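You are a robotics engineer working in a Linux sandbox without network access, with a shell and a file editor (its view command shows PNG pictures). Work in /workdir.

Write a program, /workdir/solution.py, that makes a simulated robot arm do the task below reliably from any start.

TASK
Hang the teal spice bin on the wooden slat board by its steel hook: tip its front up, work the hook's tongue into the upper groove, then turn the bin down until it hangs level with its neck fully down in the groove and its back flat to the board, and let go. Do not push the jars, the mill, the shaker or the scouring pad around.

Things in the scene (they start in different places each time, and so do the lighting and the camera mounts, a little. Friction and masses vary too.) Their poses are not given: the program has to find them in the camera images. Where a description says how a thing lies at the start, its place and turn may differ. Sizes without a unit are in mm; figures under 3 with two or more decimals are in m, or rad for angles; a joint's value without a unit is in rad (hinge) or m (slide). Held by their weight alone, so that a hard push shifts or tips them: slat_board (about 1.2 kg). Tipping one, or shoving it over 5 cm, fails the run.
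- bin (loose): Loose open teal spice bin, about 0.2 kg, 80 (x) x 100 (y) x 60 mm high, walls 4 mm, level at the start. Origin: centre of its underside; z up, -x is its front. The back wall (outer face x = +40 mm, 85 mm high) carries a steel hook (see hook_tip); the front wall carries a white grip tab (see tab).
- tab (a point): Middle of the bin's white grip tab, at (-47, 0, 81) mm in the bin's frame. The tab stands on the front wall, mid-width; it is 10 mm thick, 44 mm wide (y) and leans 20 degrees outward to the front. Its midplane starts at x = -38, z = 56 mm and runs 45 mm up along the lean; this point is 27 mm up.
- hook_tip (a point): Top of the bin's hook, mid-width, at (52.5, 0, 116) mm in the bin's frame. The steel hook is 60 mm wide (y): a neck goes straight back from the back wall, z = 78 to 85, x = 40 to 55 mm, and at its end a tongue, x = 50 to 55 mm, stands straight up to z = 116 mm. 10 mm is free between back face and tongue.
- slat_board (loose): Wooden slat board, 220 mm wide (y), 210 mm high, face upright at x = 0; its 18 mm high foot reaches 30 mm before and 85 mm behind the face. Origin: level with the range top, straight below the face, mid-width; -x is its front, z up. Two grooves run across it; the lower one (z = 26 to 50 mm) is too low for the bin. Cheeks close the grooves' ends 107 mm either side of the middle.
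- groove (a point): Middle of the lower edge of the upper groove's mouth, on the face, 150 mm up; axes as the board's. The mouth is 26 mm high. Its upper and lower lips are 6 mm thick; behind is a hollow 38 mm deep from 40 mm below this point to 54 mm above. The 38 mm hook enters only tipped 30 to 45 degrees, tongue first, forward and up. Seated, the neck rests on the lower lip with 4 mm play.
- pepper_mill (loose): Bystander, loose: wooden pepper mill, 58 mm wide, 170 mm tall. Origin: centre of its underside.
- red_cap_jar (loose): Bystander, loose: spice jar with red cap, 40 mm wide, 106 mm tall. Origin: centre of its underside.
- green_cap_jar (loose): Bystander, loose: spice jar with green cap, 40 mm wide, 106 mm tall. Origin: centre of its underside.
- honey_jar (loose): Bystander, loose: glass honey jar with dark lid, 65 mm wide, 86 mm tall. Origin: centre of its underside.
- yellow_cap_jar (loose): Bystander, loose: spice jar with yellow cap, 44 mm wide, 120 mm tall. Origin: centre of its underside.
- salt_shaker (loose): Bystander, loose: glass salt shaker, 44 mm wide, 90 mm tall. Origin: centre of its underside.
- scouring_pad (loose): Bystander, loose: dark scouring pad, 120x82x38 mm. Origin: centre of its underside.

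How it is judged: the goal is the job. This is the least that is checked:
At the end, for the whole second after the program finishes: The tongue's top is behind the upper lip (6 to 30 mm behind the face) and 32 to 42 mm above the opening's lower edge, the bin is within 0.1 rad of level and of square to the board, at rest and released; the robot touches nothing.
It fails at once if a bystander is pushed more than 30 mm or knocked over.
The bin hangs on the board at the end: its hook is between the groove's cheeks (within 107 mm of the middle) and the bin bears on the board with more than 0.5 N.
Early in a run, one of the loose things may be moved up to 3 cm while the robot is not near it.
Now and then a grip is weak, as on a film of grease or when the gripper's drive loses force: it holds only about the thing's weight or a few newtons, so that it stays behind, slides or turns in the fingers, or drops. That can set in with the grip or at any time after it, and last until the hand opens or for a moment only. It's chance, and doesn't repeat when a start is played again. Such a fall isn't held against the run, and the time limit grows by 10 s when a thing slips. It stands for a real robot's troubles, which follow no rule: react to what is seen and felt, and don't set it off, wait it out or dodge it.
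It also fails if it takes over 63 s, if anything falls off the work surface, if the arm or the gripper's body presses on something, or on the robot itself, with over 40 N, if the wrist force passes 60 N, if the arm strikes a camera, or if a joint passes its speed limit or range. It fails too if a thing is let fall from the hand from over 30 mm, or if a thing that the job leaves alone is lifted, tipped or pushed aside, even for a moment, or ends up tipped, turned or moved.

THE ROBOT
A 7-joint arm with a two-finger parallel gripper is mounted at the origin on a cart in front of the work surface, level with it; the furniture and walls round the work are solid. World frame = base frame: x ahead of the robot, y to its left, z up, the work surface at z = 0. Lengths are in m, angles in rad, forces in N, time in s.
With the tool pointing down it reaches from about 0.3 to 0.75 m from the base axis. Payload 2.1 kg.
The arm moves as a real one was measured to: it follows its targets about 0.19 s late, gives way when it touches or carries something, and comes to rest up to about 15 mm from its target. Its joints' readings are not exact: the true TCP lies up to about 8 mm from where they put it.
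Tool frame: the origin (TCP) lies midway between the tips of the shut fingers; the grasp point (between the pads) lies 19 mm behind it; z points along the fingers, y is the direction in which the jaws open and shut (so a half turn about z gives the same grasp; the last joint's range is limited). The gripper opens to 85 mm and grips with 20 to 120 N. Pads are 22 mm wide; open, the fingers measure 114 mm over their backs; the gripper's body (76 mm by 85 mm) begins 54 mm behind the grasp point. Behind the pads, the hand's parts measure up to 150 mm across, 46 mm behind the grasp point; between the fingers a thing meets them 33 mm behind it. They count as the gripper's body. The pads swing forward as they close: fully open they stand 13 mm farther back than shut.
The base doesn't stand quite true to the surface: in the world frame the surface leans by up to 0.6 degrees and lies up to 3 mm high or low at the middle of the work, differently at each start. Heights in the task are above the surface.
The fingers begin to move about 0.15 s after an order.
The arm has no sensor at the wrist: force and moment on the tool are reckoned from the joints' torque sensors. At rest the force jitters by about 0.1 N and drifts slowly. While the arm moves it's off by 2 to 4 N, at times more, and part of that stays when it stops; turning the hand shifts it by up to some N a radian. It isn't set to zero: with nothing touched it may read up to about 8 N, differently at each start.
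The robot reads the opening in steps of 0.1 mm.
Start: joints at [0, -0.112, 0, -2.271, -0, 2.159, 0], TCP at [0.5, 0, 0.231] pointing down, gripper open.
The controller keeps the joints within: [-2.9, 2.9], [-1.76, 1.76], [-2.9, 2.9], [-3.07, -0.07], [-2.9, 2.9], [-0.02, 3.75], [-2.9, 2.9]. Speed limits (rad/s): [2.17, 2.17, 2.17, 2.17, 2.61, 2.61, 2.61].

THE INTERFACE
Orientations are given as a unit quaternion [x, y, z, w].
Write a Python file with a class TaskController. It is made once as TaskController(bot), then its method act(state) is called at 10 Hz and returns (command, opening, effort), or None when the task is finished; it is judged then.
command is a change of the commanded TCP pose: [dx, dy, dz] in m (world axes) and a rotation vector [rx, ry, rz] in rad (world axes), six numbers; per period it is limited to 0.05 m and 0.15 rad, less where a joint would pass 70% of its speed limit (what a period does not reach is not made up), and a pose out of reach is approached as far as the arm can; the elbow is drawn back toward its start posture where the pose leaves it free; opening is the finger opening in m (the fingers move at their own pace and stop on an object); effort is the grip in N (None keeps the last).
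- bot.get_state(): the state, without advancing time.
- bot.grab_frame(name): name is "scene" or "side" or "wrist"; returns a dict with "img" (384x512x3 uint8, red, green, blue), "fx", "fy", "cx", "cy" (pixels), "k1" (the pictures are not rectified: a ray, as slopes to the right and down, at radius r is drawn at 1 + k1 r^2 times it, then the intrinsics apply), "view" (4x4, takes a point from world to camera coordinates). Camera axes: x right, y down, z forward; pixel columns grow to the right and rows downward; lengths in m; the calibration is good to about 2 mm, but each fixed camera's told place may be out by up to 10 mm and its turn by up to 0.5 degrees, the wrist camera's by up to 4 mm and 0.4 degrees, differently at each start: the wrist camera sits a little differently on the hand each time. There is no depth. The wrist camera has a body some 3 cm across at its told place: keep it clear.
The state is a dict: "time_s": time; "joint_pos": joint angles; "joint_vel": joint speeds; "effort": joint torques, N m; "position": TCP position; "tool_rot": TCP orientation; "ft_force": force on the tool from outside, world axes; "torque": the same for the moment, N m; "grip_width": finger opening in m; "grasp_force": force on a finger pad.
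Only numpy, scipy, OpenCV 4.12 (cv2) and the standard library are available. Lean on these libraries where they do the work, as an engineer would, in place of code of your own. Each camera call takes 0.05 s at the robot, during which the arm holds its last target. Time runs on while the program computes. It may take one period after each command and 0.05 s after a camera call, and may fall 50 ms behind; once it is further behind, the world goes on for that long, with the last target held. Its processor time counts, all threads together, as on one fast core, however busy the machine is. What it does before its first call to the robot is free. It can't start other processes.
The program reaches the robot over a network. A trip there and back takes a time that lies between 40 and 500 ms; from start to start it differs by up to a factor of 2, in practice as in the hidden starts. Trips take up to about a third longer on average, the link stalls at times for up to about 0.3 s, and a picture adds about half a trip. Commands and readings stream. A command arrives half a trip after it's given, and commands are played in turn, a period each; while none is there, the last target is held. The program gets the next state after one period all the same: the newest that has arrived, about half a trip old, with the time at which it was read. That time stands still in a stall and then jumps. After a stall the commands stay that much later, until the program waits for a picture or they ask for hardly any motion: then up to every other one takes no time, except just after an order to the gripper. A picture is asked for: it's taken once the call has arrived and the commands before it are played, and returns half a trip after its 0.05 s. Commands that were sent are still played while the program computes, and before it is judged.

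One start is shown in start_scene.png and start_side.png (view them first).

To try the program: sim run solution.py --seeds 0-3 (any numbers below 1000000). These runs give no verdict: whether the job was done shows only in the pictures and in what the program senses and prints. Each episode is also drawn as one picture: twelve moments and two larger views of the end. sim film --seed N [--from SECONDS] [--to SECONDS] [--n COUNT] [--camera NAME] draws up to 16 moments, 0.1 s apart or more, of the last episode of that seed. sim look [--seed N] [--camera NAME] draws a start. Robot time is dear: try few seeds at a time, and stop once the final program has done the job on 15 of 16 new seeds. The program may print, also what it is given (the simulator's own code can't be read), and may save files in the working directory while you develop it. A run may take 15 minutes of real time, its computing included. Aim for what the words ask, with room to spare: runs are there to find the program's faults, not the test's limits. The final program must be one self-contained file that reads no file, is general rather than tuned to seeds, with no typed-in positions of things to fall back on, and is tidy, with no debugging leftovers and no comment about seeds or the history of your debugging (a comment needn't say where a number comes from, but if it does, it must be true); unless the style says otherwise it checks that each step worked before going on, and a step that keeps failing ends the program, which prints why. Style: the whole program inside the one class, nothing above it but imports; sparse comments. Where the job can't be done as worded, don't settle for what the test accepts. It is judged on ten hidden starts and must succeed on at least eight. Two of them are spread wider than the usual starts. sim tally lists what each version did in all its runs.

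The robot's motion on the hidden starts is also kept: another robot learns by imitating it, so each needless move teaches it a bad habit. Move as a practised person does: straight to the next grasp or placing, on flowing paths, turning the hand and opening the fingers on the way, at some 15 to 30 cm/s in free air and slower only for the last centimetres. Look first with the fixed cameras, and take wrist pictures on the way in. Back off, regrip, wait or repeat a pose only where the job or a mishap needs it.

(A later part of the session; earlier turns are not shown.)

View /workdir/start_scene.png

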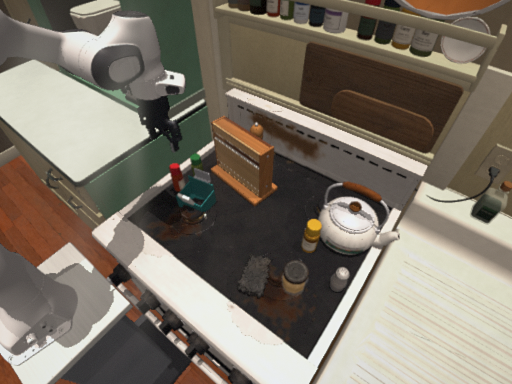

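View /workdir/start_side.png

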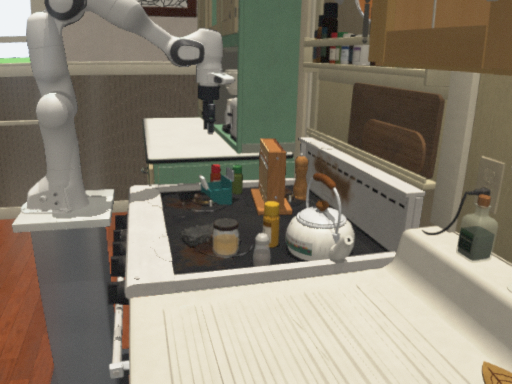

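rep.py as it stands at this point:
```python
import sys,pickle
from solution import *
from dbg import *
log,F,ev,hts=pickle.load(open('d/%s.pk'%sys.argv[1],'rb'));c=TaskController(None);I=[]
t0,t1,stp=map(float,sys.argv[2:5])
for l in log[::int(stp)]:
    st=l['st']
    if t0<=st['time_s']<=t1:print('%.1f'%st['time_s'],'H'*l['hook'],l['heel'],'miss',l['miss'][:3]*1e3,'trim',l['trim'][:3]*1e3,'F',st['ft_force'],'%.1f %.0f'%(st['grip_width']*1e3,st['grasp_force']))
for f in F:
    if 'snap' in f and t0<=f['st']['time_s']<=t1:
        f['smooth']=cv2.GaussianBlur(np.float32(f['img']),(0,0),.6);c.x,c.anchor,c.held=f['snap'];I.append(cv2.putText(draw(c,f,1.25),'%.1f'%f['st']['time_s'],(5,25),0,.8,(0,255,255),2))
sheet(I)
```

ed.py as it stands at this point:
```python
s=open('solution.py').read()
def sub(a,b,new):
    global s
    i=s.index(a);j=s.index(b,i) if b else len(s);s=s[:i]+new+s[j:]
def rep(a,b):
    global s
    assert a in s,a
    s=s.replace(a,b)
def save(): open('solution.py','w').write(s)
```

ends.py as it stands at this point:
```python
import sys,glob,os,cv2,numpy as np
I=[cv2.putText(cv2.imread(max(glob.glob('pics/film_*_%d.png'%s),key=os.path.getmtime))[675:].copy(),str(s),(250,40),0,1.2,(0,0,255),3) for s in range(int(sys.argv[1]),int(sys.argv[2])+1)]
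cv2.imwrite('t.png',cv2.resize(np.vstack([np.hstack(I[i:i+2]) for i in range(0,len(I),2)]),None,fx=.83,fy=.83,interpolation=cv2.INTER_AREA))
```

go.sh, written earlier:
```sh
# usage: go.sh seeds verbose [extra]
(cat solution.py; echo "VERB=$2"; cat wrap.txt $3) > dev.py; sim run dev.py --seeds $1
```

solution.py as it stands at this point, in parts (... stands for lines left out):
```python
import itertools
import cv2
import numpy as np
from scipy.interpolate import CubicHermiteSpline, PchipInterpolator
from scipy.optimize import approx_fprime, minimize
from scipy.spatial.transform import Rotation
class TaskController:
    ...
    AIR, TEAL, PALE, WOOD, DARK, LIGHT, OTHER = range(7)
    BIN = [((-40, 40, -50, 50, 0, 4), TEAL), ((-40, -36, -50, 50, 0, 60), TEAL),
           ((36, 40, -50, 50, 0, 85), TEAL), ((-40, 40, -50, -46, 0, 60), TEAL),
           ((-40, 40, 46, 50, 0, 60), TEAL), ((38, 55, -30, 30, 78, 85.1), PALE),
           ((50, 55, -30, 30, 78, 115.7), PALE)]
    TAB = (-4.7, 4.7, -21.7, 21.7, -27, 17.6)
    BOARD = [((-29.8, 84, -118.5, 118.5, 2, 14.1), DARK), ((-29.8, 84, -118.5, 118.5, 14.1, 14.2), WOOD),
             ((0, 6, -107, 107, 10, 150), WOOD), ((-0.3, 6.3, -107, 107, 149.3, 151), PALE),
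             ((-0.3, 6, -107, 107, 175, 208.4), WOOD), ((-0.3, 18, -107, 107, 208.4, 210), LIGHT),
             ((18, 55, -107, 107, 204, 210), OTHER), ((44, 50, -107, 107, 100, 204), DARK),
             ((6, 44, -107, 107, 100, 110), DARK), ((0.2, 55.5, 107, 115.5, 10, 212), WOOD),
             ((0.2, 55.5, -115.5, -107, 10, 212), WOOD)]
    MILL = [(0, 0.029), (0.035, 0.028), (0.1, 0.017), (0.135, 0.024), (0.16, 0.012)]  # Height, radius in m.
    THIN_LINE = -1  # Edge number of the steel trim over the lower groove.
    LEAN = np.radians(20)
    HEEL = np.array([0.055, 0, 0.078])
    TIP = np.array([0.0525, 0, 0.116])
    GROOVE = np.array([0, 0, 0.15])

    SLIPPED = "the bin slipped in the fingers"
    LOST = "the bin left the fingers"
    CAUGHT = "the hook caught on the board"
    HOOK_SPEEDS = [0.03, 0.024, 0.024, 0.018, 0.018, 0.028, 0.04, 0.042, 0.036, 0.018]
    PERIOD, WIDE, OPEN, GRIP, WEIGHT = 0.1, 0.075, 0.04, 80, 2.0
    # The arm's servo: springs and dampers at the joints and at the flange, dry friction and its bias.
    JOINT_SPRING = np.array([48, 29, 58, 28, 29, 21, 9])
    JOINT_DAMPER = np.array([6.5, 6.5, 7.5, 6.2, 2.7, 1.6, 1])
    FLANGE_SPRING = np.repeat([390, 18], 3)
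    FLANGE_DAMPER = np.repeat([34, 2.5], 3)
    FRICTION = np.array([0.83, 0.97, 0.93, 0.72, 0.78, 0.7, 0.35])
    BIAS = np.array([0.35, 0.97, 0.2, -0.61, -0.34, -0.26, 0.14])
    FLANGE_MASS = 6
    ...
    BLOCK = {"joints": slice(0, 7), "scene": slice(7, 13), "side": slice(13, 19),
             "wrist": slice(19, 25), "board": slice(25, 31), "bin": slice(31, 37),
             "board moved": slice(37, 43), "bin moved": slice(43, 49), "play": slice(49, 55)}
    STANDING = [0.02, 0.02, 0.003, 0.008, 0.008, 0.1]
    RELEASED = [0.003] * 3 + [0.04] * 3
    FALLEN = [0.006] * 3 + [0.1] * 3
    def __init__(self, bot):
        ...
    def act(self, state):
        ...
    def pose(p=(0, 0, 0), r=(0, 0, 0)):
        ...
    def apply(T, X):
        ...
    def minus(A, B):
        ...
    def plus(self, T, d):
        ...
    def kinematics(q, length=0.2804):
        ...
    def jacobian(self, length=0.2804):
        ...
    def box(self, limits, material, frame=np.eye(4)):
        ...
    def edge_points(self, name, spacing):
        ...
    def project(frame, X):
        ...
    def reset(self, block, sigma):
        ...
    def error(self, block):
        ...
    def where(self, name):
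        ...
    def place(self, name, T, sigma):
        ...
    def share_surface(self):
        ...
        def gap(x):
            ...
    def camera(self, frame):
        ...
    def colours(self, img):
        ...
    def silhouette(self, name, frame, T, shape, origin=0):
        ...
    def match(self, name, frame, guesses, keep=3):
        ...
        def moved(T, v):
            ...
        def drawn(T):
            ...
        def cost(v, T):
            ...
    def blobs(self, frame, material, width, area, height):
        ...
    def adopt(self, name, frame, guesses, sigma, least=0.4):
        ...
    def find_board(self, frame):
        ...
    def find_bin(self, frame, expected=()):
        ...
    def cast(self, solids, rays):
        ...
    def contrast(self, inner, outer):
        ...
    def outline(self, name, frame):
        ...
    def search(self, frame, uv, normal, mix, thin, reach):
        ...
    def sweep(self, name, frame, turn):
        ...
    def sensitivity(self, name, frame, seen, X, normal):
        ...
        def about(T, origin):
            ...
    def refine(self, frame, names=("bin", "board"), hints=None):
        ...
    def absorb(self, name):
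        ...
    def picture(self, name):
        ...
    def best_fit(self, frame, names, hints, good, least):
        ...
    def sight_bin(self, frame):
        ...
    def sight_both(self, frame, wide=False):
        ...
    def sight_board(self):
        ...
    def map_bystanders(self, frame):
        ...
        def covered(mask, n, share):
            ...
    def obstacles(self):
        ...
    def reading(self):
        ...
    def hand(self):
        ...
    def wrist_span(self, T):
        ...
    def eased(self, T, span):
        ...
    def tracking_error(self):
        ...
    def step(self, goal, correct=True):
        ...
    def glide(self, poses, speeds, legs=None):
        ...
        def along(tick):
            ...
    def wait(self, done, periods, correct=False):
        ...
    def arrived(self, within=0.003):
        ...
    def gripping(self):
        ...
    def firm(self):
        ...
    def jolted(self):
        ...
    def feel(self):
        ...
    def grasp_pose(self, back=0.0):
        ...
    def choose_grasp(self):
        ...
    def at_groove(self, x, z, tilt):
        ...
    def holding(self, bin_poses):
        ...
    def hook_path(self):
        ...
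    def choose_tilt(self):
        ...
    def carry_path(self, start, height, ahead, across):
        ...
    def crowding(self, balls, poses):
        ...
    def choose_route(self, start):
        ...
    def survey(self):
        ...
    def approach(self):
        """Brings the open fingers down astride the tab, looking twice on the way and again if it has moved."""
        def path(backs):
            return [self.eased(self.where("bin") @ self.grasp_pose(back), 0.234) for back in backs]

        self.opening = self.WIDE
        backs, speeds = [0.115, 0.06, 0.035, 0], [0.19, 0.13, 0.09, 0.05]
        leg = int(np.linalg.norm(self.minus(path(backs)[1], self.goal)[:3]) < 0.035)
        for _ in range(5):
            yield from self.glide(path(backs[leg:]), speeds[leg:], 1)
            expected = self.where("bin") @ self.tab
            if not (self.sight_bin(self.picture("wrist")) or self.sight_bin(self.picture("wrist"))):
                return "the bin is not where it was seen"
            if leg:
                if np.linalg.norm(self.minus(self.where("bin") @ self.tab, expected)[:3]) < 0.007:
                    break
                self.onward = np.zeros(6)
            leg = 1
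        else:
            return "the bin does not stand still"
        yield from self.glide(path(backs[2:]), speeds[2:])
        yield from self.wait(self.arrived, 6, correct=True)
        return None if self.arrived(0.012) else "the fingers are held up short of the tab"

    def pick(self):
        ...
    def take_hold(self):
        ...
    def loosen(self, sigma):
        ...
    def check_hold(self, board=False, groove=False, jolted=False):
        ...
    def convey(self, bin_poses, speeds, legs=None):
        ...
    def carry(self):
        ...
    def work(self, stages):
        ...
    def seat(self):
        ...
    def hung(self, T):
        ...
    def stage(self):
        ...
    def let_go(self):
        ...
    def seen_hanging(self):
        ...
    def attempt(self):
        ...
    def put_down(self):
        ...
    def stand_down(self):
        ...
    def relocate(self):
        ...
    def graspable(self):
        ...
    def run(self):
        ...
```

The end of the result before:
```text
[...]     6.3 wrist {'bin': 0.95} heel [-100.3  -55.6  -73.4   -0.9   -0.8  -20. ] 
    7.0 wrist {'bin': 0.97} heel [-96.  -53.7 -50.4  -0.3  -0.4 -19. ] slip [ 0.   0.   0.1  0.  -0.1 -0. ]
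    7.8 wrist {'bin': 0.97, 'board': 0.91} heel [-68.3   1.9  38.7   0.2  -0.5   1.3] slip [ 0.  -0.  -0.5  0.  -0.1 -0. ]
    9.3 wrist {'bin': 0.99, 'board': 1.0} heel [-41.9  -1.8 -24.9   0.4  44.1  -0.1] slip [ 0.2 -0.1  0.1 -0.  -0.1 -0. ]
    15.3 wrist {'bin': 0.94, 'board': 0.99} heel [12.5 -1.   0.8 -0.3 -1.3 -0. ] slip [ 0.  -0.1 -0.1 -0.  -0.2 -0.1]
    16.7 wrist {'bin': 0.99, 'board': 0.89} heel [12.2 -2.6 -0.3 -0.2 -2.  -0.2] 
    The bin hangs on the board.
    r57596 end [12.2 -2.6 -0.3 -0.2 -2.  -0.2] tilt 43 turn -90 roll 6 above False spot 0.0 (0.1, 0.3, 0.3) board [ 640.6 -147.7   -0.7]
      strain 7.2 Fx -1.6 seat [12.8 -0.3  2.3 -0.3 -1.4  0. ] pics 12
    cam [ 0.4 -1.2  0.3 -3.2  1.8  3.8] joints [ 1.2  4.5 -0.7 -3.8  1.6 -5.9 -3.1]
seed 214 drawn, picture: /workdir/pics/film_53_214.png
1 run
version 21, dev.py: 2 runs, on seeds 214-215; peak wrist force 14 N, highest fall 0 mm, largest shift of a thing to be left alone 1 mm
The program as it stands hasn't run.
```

```bash
cd /workdir && export OMP_NUM_THREADS=1; python3 rep.py r56018 2.4 6 1; python3 rep.py r57596 3 7 1 | cut -c1-5,45-; python3 - <<'E'
import pickle,numpy as np
log,F,_,_=pickle.load(open('d/r56018.pk','rb'));B=F[2]['snap'][1]['bin']
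print([(round(s['time_s'],2),round(np.linalg.norm(s['position']-B[:3,3])*1e3)) for s in sorted([l['st'] for l in log]+[f['st'] for f in F],key=lambda s:s['time_s']) if 2.4<s['time_s']<4.5])
E
cp $(sim film --seed 215 --from 2.9 --to 5.3 --n 16 --camera wrist| grep -o '/workdir.*png') t2.png
```

View /workdir/t2.png

```text
2.6  [-101.3   -8.4  -72.9   -0.7    0.1   -4. ] miss [ 1.5 -1.8  2.6] trim [ 0.1 -1.  -0.5] F [ 1.9 -3.8  1.9] 75.1 0
2.7  [-101.3   -8.4  -72.9   -0.7    0.1   -4. ] miss [ 2.7 -2.5  1.1] trim [ 0.3 -1.1 -0.4] F [ 1.7 -4.1  2.1] 75.1 0
2.8  [-101.3   -8.4  -72.9   -0.7    0.1   -4. ] miss [ 2.4 -3.   0.4] trim [ 0.4 -1.3 -0.4] F [ 0.8 -4.3  2.6] 75.1 0
2.9  [-101.5   -8.5  -72.7   -0.8    0.1   -4. ] miss [ 2.4 -3.   0.4] trim [ 0.4 -1.3 -0.4] F [ 0.5 -2.8  3.3] 75.1 0
3.3  [-101.5   -8.5  -72.7   -0.8    0.1   -4. ] miss [-1.4  1.7  6.3] trim [ 0.3 -1.1 -0. ] F [ 2.4 -2.1  1.4] 75.1 0
3.4  [-101.5   -8.5  -72.7   -0.8    0.1   -4. ] miss [-0.3  3.9  2.3] trim [ 0.2 -0.7  0.2] F [ 2.1 -2.2  2.4] 75.1 0
3.5  [-101.5   -8.5  -72.7   -0.8    0.1   -4. ] miss [-1.2  4.9 -0.2] trim [ 0.1 -0.3  0.2] F [ 0.5 -2.4  2.8] 75.1 0
3.6  [-101.5   -8.5  -72.7   -0.8    0.1   -4. ] miss [-2.6  3.5 -0.9] trim [-0.2  0.   0.1] F [ 0.7 -2.9  3.3] 75.1 0
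3.7  [-101.5   -8.5  -72.7   -0.8    0.1   -4. ] miss [-2.2  0.9 -2.9] trim [-0.4  0.1 -0.2] F [ 1.4 -3.1  2.7] 75.1 0
3.8  [-101.5   -8.5  -72.7   -0.8    0.1   -4. ] miss [-1.8 -1.6 -3.3] trim [-0.6 -0.  -0.6] F [ 2.5 -3.8  3.2] 75.1 0
3.9  [-101.5   -8.5  -72.7   -0.8    0.1   -4. ] miss [-1.3 -3.2 -3.2] trim [-0.8 -0.4 -1. ] F [ 3.3 -3.   1.1] 75.1 0
4.0  [-101.5   -8.5  -72.7   -0.8    0.1   -4. ] miss [-0.8 -3.6 -2.5] trim [-0.9 -0.9 -1.3] F [ 2.2 -3.1  1.7] 75.1 0
4.1  [-101.5   -8.5  -72.7   -0.8    0.1   -4. ] miss [-0.1 -2.8 -2. ] trim [-0.9 -1.4 -1.6] F [ 2.1 -2.6  2.4] 75.1 0
4.2  [-101.5   -8.5  -72.7   -0.8    0.1   -4. ] miss [ 0.5 -1.1 -0.5] trim [-0.8 -1.5 -1.7] F [ 3.1 -2.6  2.3] 75.1 0
4.3  [-101.5   -8.5  -72.7   -0.8    0.1   -4. ] miss [ 1.   0.2 -0.1] trim [-0.7 -1.5 -1.7] F [ 2.7 -2.   1.9] 75.1 0
4.4  [-101.1   -8.5  -73.1   -0.7    0.1   -3.9] miss [ 1.   0.2 -0.1] trim [-0.7 -1.5 -1.7] F [ 3.3 -1.9  1.4] 75.1 0
4.8  [-101.1   -8.5  -73.1   -0.7    0.1   -3.9] miss [0.8 1.5 2.3] trim [-0.7 -1.5 -1.7] F [ 2.1 -1.3  1.6] 44.6 0
4.9  [-101.1   -8.5  -73.1   -0.7    0.1   -3.9] miss [0.9 1.5 2.3] trim [-0.7 -1.5 -1.7] F [ 2.6 -1.6  1. ] 26.8 0
5.0  [-101.1   -8.5  -73.1   -0.7    0.1   -3.9] miss [0.9 1.5 2.3] trim [-0.7 -1.5 -1.7] F [ 2.4 -1.9  0.6] 11.7 0
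5.1  [-102.8   -5.3  -72.5   -2.7   -0.3   -6.5] miss [0.9 1.5 2.3] trim [-0.7 -1.5 -1.7] F [ 2.4 -2.   1.9] 9.0 78
5.4  [-102.8   -5.4  -72.5   -2.7   -0.3   -6.6] miss [0.6 0.9 2.2] trim [-0.6 -1.4 -1.5] F [ 2.3 -1.6  3.8] 9.0 78
5.5  [-102.8   -5.4  -72.4   -2.7   -0.3   -6.6] miss [0.6 0.9 2.2] trim [-0.6 -1.4 -1.4] F [ 2.1 -1.7  4. ] 9.0 78
5.6  [-97.1  -9.6 -51.9   1.    0.1  -1.7] miss [0.6 0.9 2.2] trim [-0.6 -1.4 -1.4] F [ 2.3 -0.7 -2.9] 9.0 78
6.0  [-97.1  -9.9 -40.3   1.3  -0.2  -1.3] miss [-3.   2.5 -1.2] trim [-0.7 -1.3 -1.4] F [ 0.9 -4.8 -2. ] 9.0 78
3.1  9.4] miss [ 1.9 -2.4  0.5] trim [ 0.4 -1.  -0.3] F [2.3 2.2 2.4] 75.1 0
3.4  9.4] miss [-3.2  1.   9.1] trim [ 0.2 -0.9 -0.1] F [4.2 2.3 1.2] 75.1 0
3.5  9.3] miss [-3.2  1.   9.1] trim [ 0.2 -0.9 -0.1] F [4.7 1.1 1.1] 75.1 0
3.8  9.3] miss [ 3.9 -0.5  2.3] trim [ 0.5 -0.9  0.1] F [ 4.7  1.4 -0. ] 75.1 0
3.9  9.3] miss [12.1 -6.9 -1.5] trim [ 0.8 -1.3 -0. ] F [ 4.4  2.3 -0.6] 75.1 0
4.0  9.3] miss [13.1 -7.1 -9.5] trim [ 1.2 -1.7 -0.4] F [2.8 2.2 1.3] 75.1 0
4.1  9.3] miss [  7.7  -5.3 -15.5] trim [ 1.6 -2.1 -0.8] F [2.1 2.4 3.3] 75.1 0
4.2  9.3] miss [  4.1  -3.2 -13.6] trim [ 2.  -2.4 -1.3] F [3.8 1.9 2.1] 75.1 0
4.3  9.3] miss [ 0.7  1.  -4.1] trim [ 2.1 -2.3 -1.7] F [3.7 2.8 2.1] 75.1 0
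4.4  9.3] miss [-0.1  3.1 -0.4] trim [ 2.1 -1.9 -1.8] F [4.5 0.9 0.8] 75.1 0
4.5  9.3] miss [-0.7  2.9 -0.4] trim [ 2.  -1.5 -1.8] F [3.7 0.9 0.2] 75.1 0
4.6  9.3] miss [-2.   1.2 -0.8] trim [ 1.7 -1.4 -1.9] F [4.9 1.2 1.2] 75.1 0
4.7  9.3] miss [-2.8 -0.4 -1.1] trim [ 1.3 -1.4 -2.1] F [4.8 1.6 1.4] 75.1 0
4.8  9.3] miss [-3.5 -0.8  0.7] trim [ 0.8 -1.6 -2. ] F [3.8 1.4 0.5] 75.1 0
4.9  9.3] miss [-3.3 -0.   3. ] trim [ 0.3 -1.6 -1.6] F [4.5 1.8 0.9] 75.1 0
5.0  9.3] miss [-2.4  1.8  3.1] trim [-0.1 -1.3 -1.1] F [4.2 2.8 0.7] 75.1 0
5.1  9.3] miss [-1.7  3.4  3.1] trim [-0.3 -0.8 -0.6] F [4.6 3.4 0.4] 75.1 0
5.2  9.3] miss [-1.   4.3  2.9] trim [-0.5 -0.2 -0.2] F [4.3 3.3 0.2] 75.1 0
5.3  9.3] miss [-0.3  4.6  2.4] trim [-0.5  0.4  0.2] F [4.7 2.9 0.6] 75.1 0
5.4  9.3] miss [-0.3  4.6  2.4] trim [-0.5  0.4  0.2] F [4.4 2.4 0.6] 75.1 0
5.8  9.3] miss [-0.9 -1.   0.1] trim [-0.5  0.4  0.2] F [3.9 2.  0.3] 43.4 0
5.9  9.3] miss [-0.7 -1.   0.1] trim [-0.5  0.4  0.2] F [3.8 2.1 0.3] 29.3 0
6.0  9.3] miss [-0.5 -0.6  0.2] trim [-0.5  0.4  0.2] F [ 3.8  3.2 -0.4] 12.9 0
6.1  0. ] miss [-0.5 -0.6  0.2] trim [-0.5  0.4  0.2] F [3.9 3.1 0.8] 9.0 79
6.4  0. ] miss [-0.3 -0.   0.2] trim [-0.6  0.4  0.2] F [3.7 3.  1.4] 9.0 79
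6.5  0. ] miss [-0.3 -0.   0.3] trim [-0.6  0.4  0.2] F [3.8 2.7 1.1] 9.0 79
6.6  9.8] miss [-0.9  0.5  1.4] trim [-0.7  0.5  0.3] F [ 3.4  3.1 -3.4] 9.0 79
6.7  iss [-0.9  0.5  1.4] trim [-0.7  0.5  0.3] F [ 4.2  3.  -4.3] 9.0 79
[(2.53, 192), (2.63, 187), (2.73, 184), (2.83, 182), (2.92, 176), (3.16, 140), (3.26, 130), (3.37, 125), (3.47, 124), (3.57, 121), (3.67, 116), (3.77, 110), (3.87, 103), (3.97, 97), (4.06, 91), (4.17, 86), (4.26, 82), (4.37, 80)]
```

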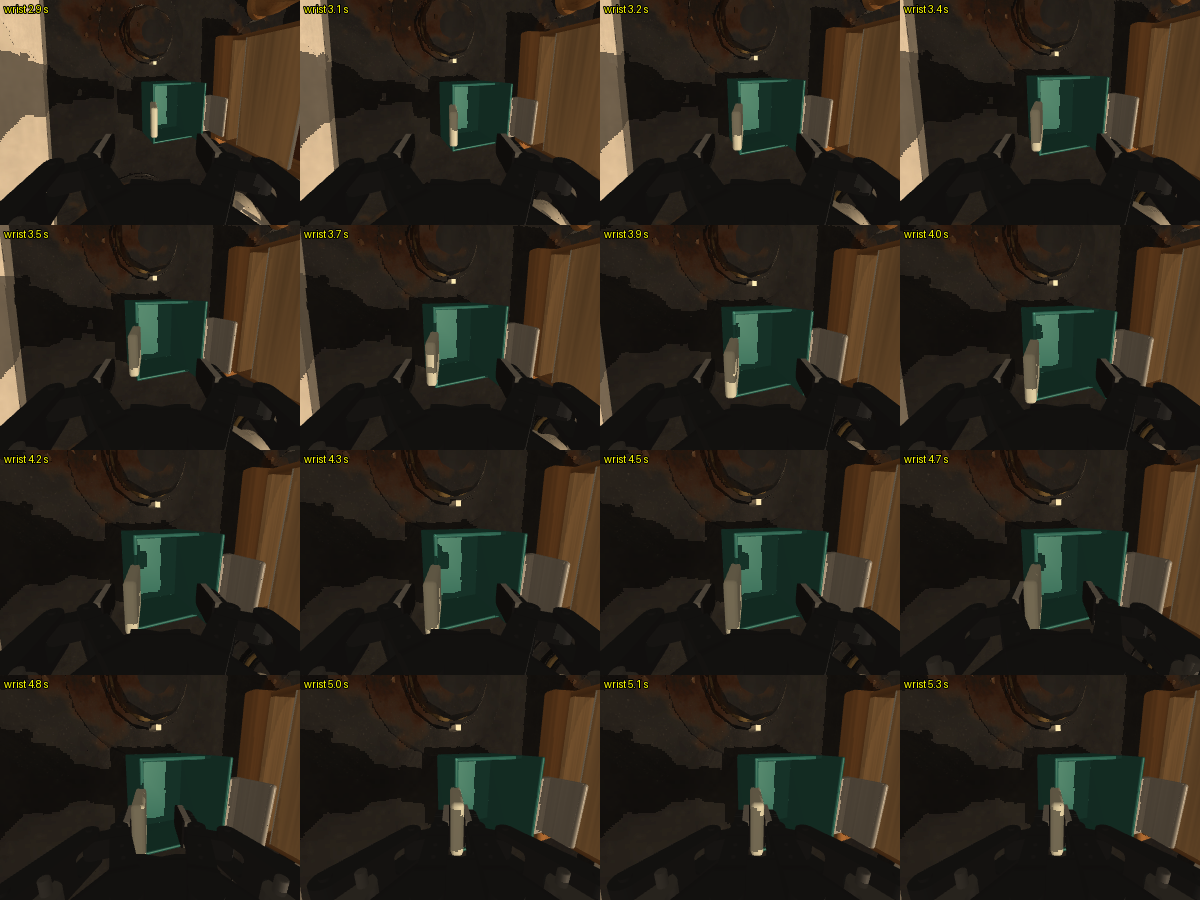

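```bash
cd /workdir && export OMP_NUM_THREADS=1; python3 - <<'E'
from ed import *
rep("backs, speeds = [0.115, 0.06, 0.035, 0], [0.19, 0.13, 0.09, 0.05]","backs, speeds = [0.115, 0.028, 0], [0.19, 0.115, 0.048]")
rep("self.minus(path(backs)[1], self.goal)","self.minus(*path([0.07]), self.goal)")
rep("""                self.onward = np.zeros(6)
            leg = 1""","""                self.onward, speeds[1] = np.zeros(6), 0.06
            leg = 1""")
rep("0.1, 0.075, 0.04, 80, 2.0","0.1, 0.08, 0.04, 80, 2.0")
save()
E
sed -n '/def approach/,/def take_hold/p' solution.py; sh go.sh 215 1; sim tally | tail -2
```

```text
    def approach(self):
        """Brings the open fingers down astride the tab, looking twice on the way and again if it has moved."""
        def path(backs):
            return [self.eased(self.where("bin") @ self.grasp_pose(back), 0.234) for back in backs]

        self.opening = self.WIDE
        backs, speeds = [0.115, 0.028, 0], [0.19, 0.115, 0.048]
        leg = int(np.linalg.norm(self.minus(*path([0.07]), self.goal)[:3]) < 0.035)
        for _ in range(5):
            yield from self.glide(path(backs[leg:]), speeds[leg:], 1)
            expected = self.where("bin") @ self.tab
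            if not (self.sight_bin(self.picture("wrist")) or self.sight_bin(self.picture("wrist"))):
                return "the bin is not where it was seen"
            if leg:
                if np.linalg.norm(self.minus(self.where("bin") @ self.tab, expected)[:3]) < 0.007:
                    break
                self.onward, speeds[1] = np.zeros(6), 0.06
            leg = 1
        else:
            return "the bin does not stand still"
        yield from self.glide(path(backs[2:]), speeds[2:])
        yield from self.wait(self.arrived, 6, correct=True)
        return None if self.arrived(0.012) else "the fingers are held up short of the tab"

    def pick(self):
        self.choose_grasp()
        if trouble := (yield from self.approach()):
            return trouble
        self.opening = 0
        yield self.step(self.goal)

        # While the fingers close, see whether anything has been moved and plan the way.
        self.map_bystanders(self.sight_board())
        self.rest = self.where("bin")
        self.choose_tilt()
        self.route = self.choose_route(self.rest)
        self.choose_tilt()
        yield from self.wait(self.gripping, 11)
        frame = self.picture("wrist")
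        if not self.gripping():
            return "the fingers have no hold on the tab"
        self.take_hold()
        if not self.sight_bin(frame):
            return "the bin does not sit in the fingers as it should"
        self.gripped = self.where("bin")

    def take_hold(self):
seed 215: ran (18.16 s, 0.28 s of it while the program computed)
  peaks (forces smoothed over 0.04 s; joint_speed as a share of its limit): {'wrist_N': 4.98, 'joint_speed': 0.58}
  printed:
    0.4 scene {'bin': 1.0} heel [0. 0. 0. 0. 0. 0.] 
    0.4 scene {'bin': 1.0} heel [0. 0. 0. 0. 0. 0.] 
    0.4 scene {'board': 0.7} heel [-102.4   -9.1  -72.3   -0.2    0.2   -4. ] 
    0.4 scene {'board': 0.7} heel [-101.6   -8.5  -73.1   -0.3    0.1   -4.1] 
    0.4 wrist {'bin': 0.98} heel [-101.4   -8.4  -72.9   -0.4   -0.1   -3.9] 
    2.5 wrist {'bin': 0.95} heel [-101.3   -8.4  -72.9   -0.7    0.1   -4. ] 
    3.5 wrist {'bin': 0.43} heel [-98.2  -7.9 -72.1  -0.7   0.1  -3.2] 
    3.5 wrist {'bin': 0.96} heel [-121.7   -3.7  -73.    -0.7    0.1   -4. ] 
    4.0 wrist {'bin': 1.0} heel [-121.6   -3.6  -73.1   -0.7    0.2   -4. ] 
    5.6 scene {'board': 0.66} heel [-121.    -3.2  -73.4   -0.7    0.2   -4.1] 
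    5.6 scene {'board': 0.66} heel [-121.    -3.3  -73.4   -0.7    0.2   -4.1] 
    6.3 wrist {'bin': 1.0} heel [-120.4   -3.8  -72.7   -0.8   -0.2   -4.1] 
    6.9 wrist {'bin': 0.99} heel [-115.1   -3.9  -49.3   -0.9    0.2   -3.9] slip [-0.1  0.   0.1  0.  -0.   0. ]
    7.7 wrist {'bin': 0.99, 'board': 0.87} heel [-62.4  -4.3  32.5   0.6   0.    0.8] slip [ 0.4 -0.2 -0.   0.  -0.   0. ]
    9.2 wrist {'bin': 1.0, 'board': 1.0} heel [-40.7  -0.6 -24.8   0.4  43.4   0.3] slip [ 0.5 -0.2  0.2  0.  -0.   0. ]
    15.3 wrist {'bin': 0.97, 'board': 0.85} heel [13.6 -1.3  0.1 -0.1 -1.   0.1] slip [ 0.2 -0.2 -0.1  0.1 -0.  -0. ]
    16.8 wrist {'bin': 0.87, 'board': 0.77} heel [12.4 -3.6 -0.7 -0.2 -1.9 -0.6] 
    The bin hangs on the board.
    r56018 end [12.4 -3.6 -0.7 -0.2 -1.9 -0.6] tilt 43 turn -90 roll 0 above False spot 0.0 (0.1, 0.3, 0.3) board [ 666.4 -186.3    0.6]
      strain 8.8 Fx -2.2 seat [13.9  0.9  3.8 -0.  -1.1  0.2] pics 12
    cam [-0.1 -1.8  1.2 -4.3 -0.5  0.3] joints [-0.1 -1.7 -4.6 -3.4  5.1 -9.8 -1.8]
seed 215 drawn, picture: /workdir/pics/film_54_215.png
1 run
version 22, dev.py: 1 runs, on seeds 215; peak wrist force 5 N, highest fall 0 mm, largest shift of a thing to be left alone 1 mm
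The program as it stands hasn't run.
```

```bash
cd /workdir && awk 'length>120' solution.py; md5sum solution.py; sim run solution.py --seeds 216-219 | grep -v drawn; sim tally | tail -1; python3 ends.py 216 219
```

View /workdir/t.png

```text
0100fc0c72e9126b574bf3bbf901f31d  solution.py
seed 216: ran (16.54 s, 0.24 s of it while the program computed)
  peaks (forces smoothed over 0.04 s; joint_speed as a share of its limit): {'wrist_N': 4.19, 'joint_speed': 0.56}
  printed:
    The bin hangs on the board.
seed 217: ran (17.51 s, 0.26 s of it while the program computed)
  peaks (forces smoothed over 0.04 s; joint_speed as a share of its limit): {'wrist_N': 4.15, 'joint_speed': 0.58}
  printed:
    At 7.2 s the bin shifted in the fingers but is held firmly.
    The bin hangs on the board.
seed 218: ran (17.3 s, 0.26 s of it while the program computed)
  peaks (forces smoothed over 0.04 s; joint_speed as a share of its limit): {'wrist_N': 3.81, 'joint_speed': 0.63}
  printed:
    The bin hangs on the board.
seed 219: ran (19.0 s, 0.24 s of it while the program computed)
  peaks (forces smoothed over 0.04 s; joint_speed as a share of its limit): {'wrist_N': 4.07, 'joint_speed': 0.63}
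  printed:
    The bin hangs on the board.
4 run
version 23, solution.py as it stands: 4 runs, on seeds 216-219; peak wrist force 4 N, highest fall 0 mm, largest shift of a thing to be left alone 1 mm
```

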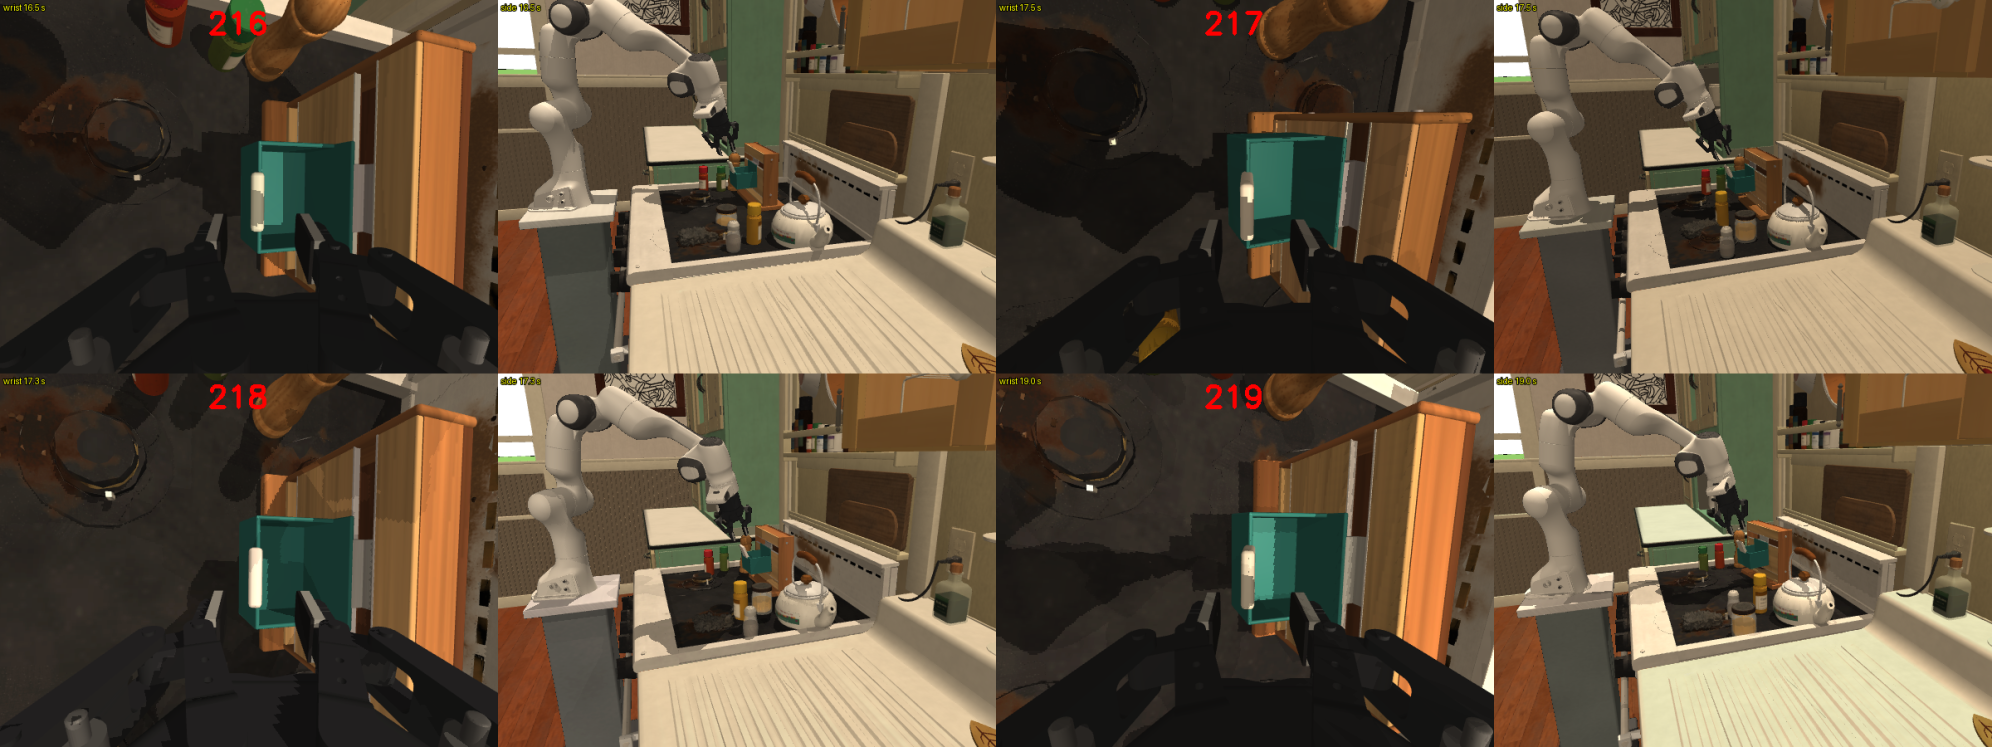

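```bash
cd /workdir && sim run solution.py --seeds 220-223 | grep -v drawn; sim tally | tail -1; python3 ends.py 220 223
```

View /workdir/t.png

```text
seed 220: ran (18.05 s, 0.26 s of it while the program computed)
  peaks (forces smoothed over 0.04 s; joint_speed as a share of its limit): {'wrist_N': 3.57, 'joint_speed': 0.63}
  printed:
    The bin hangs on the board.
seed 221: ran (17.19 s, 0.24 s of it while the program computed)
  peaks (forces smoothed over 0.04 s; joint_speed as a share of its limit): {'wrist_N': 3.09, 'joint_speed': 0.64}
  printed:
    At 7.6 s the bin shifted in the fingers but is held firmly.
    The bin hangs on the board.
seed 222: ran (17.05 s, 0.24 s of it while the program computed)
  peaks (forces smoothed over 0.04 s; joint_speed as a share of its limit): {'wrist_N': 4.7, 'joint_speed': 0.55}
  printed:
    The bin hangs on the board.
seed 223: ran (19.17 s, 0.29 s of it while the program computed)
  peaks (forces smoothed over 0.04 s; joint_speed as a share of its limit): {'wrist_N': 5.32, 'joint_speed': 0.63}
  printed:
    The bin hangs on the board.
4 run
version 23, solution.py as it stands: 8 runs, on seeds 216-223; peak wrist force 5 N, highest fall 0 mm, largest shift of a thing to be left alone 1 mm
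```

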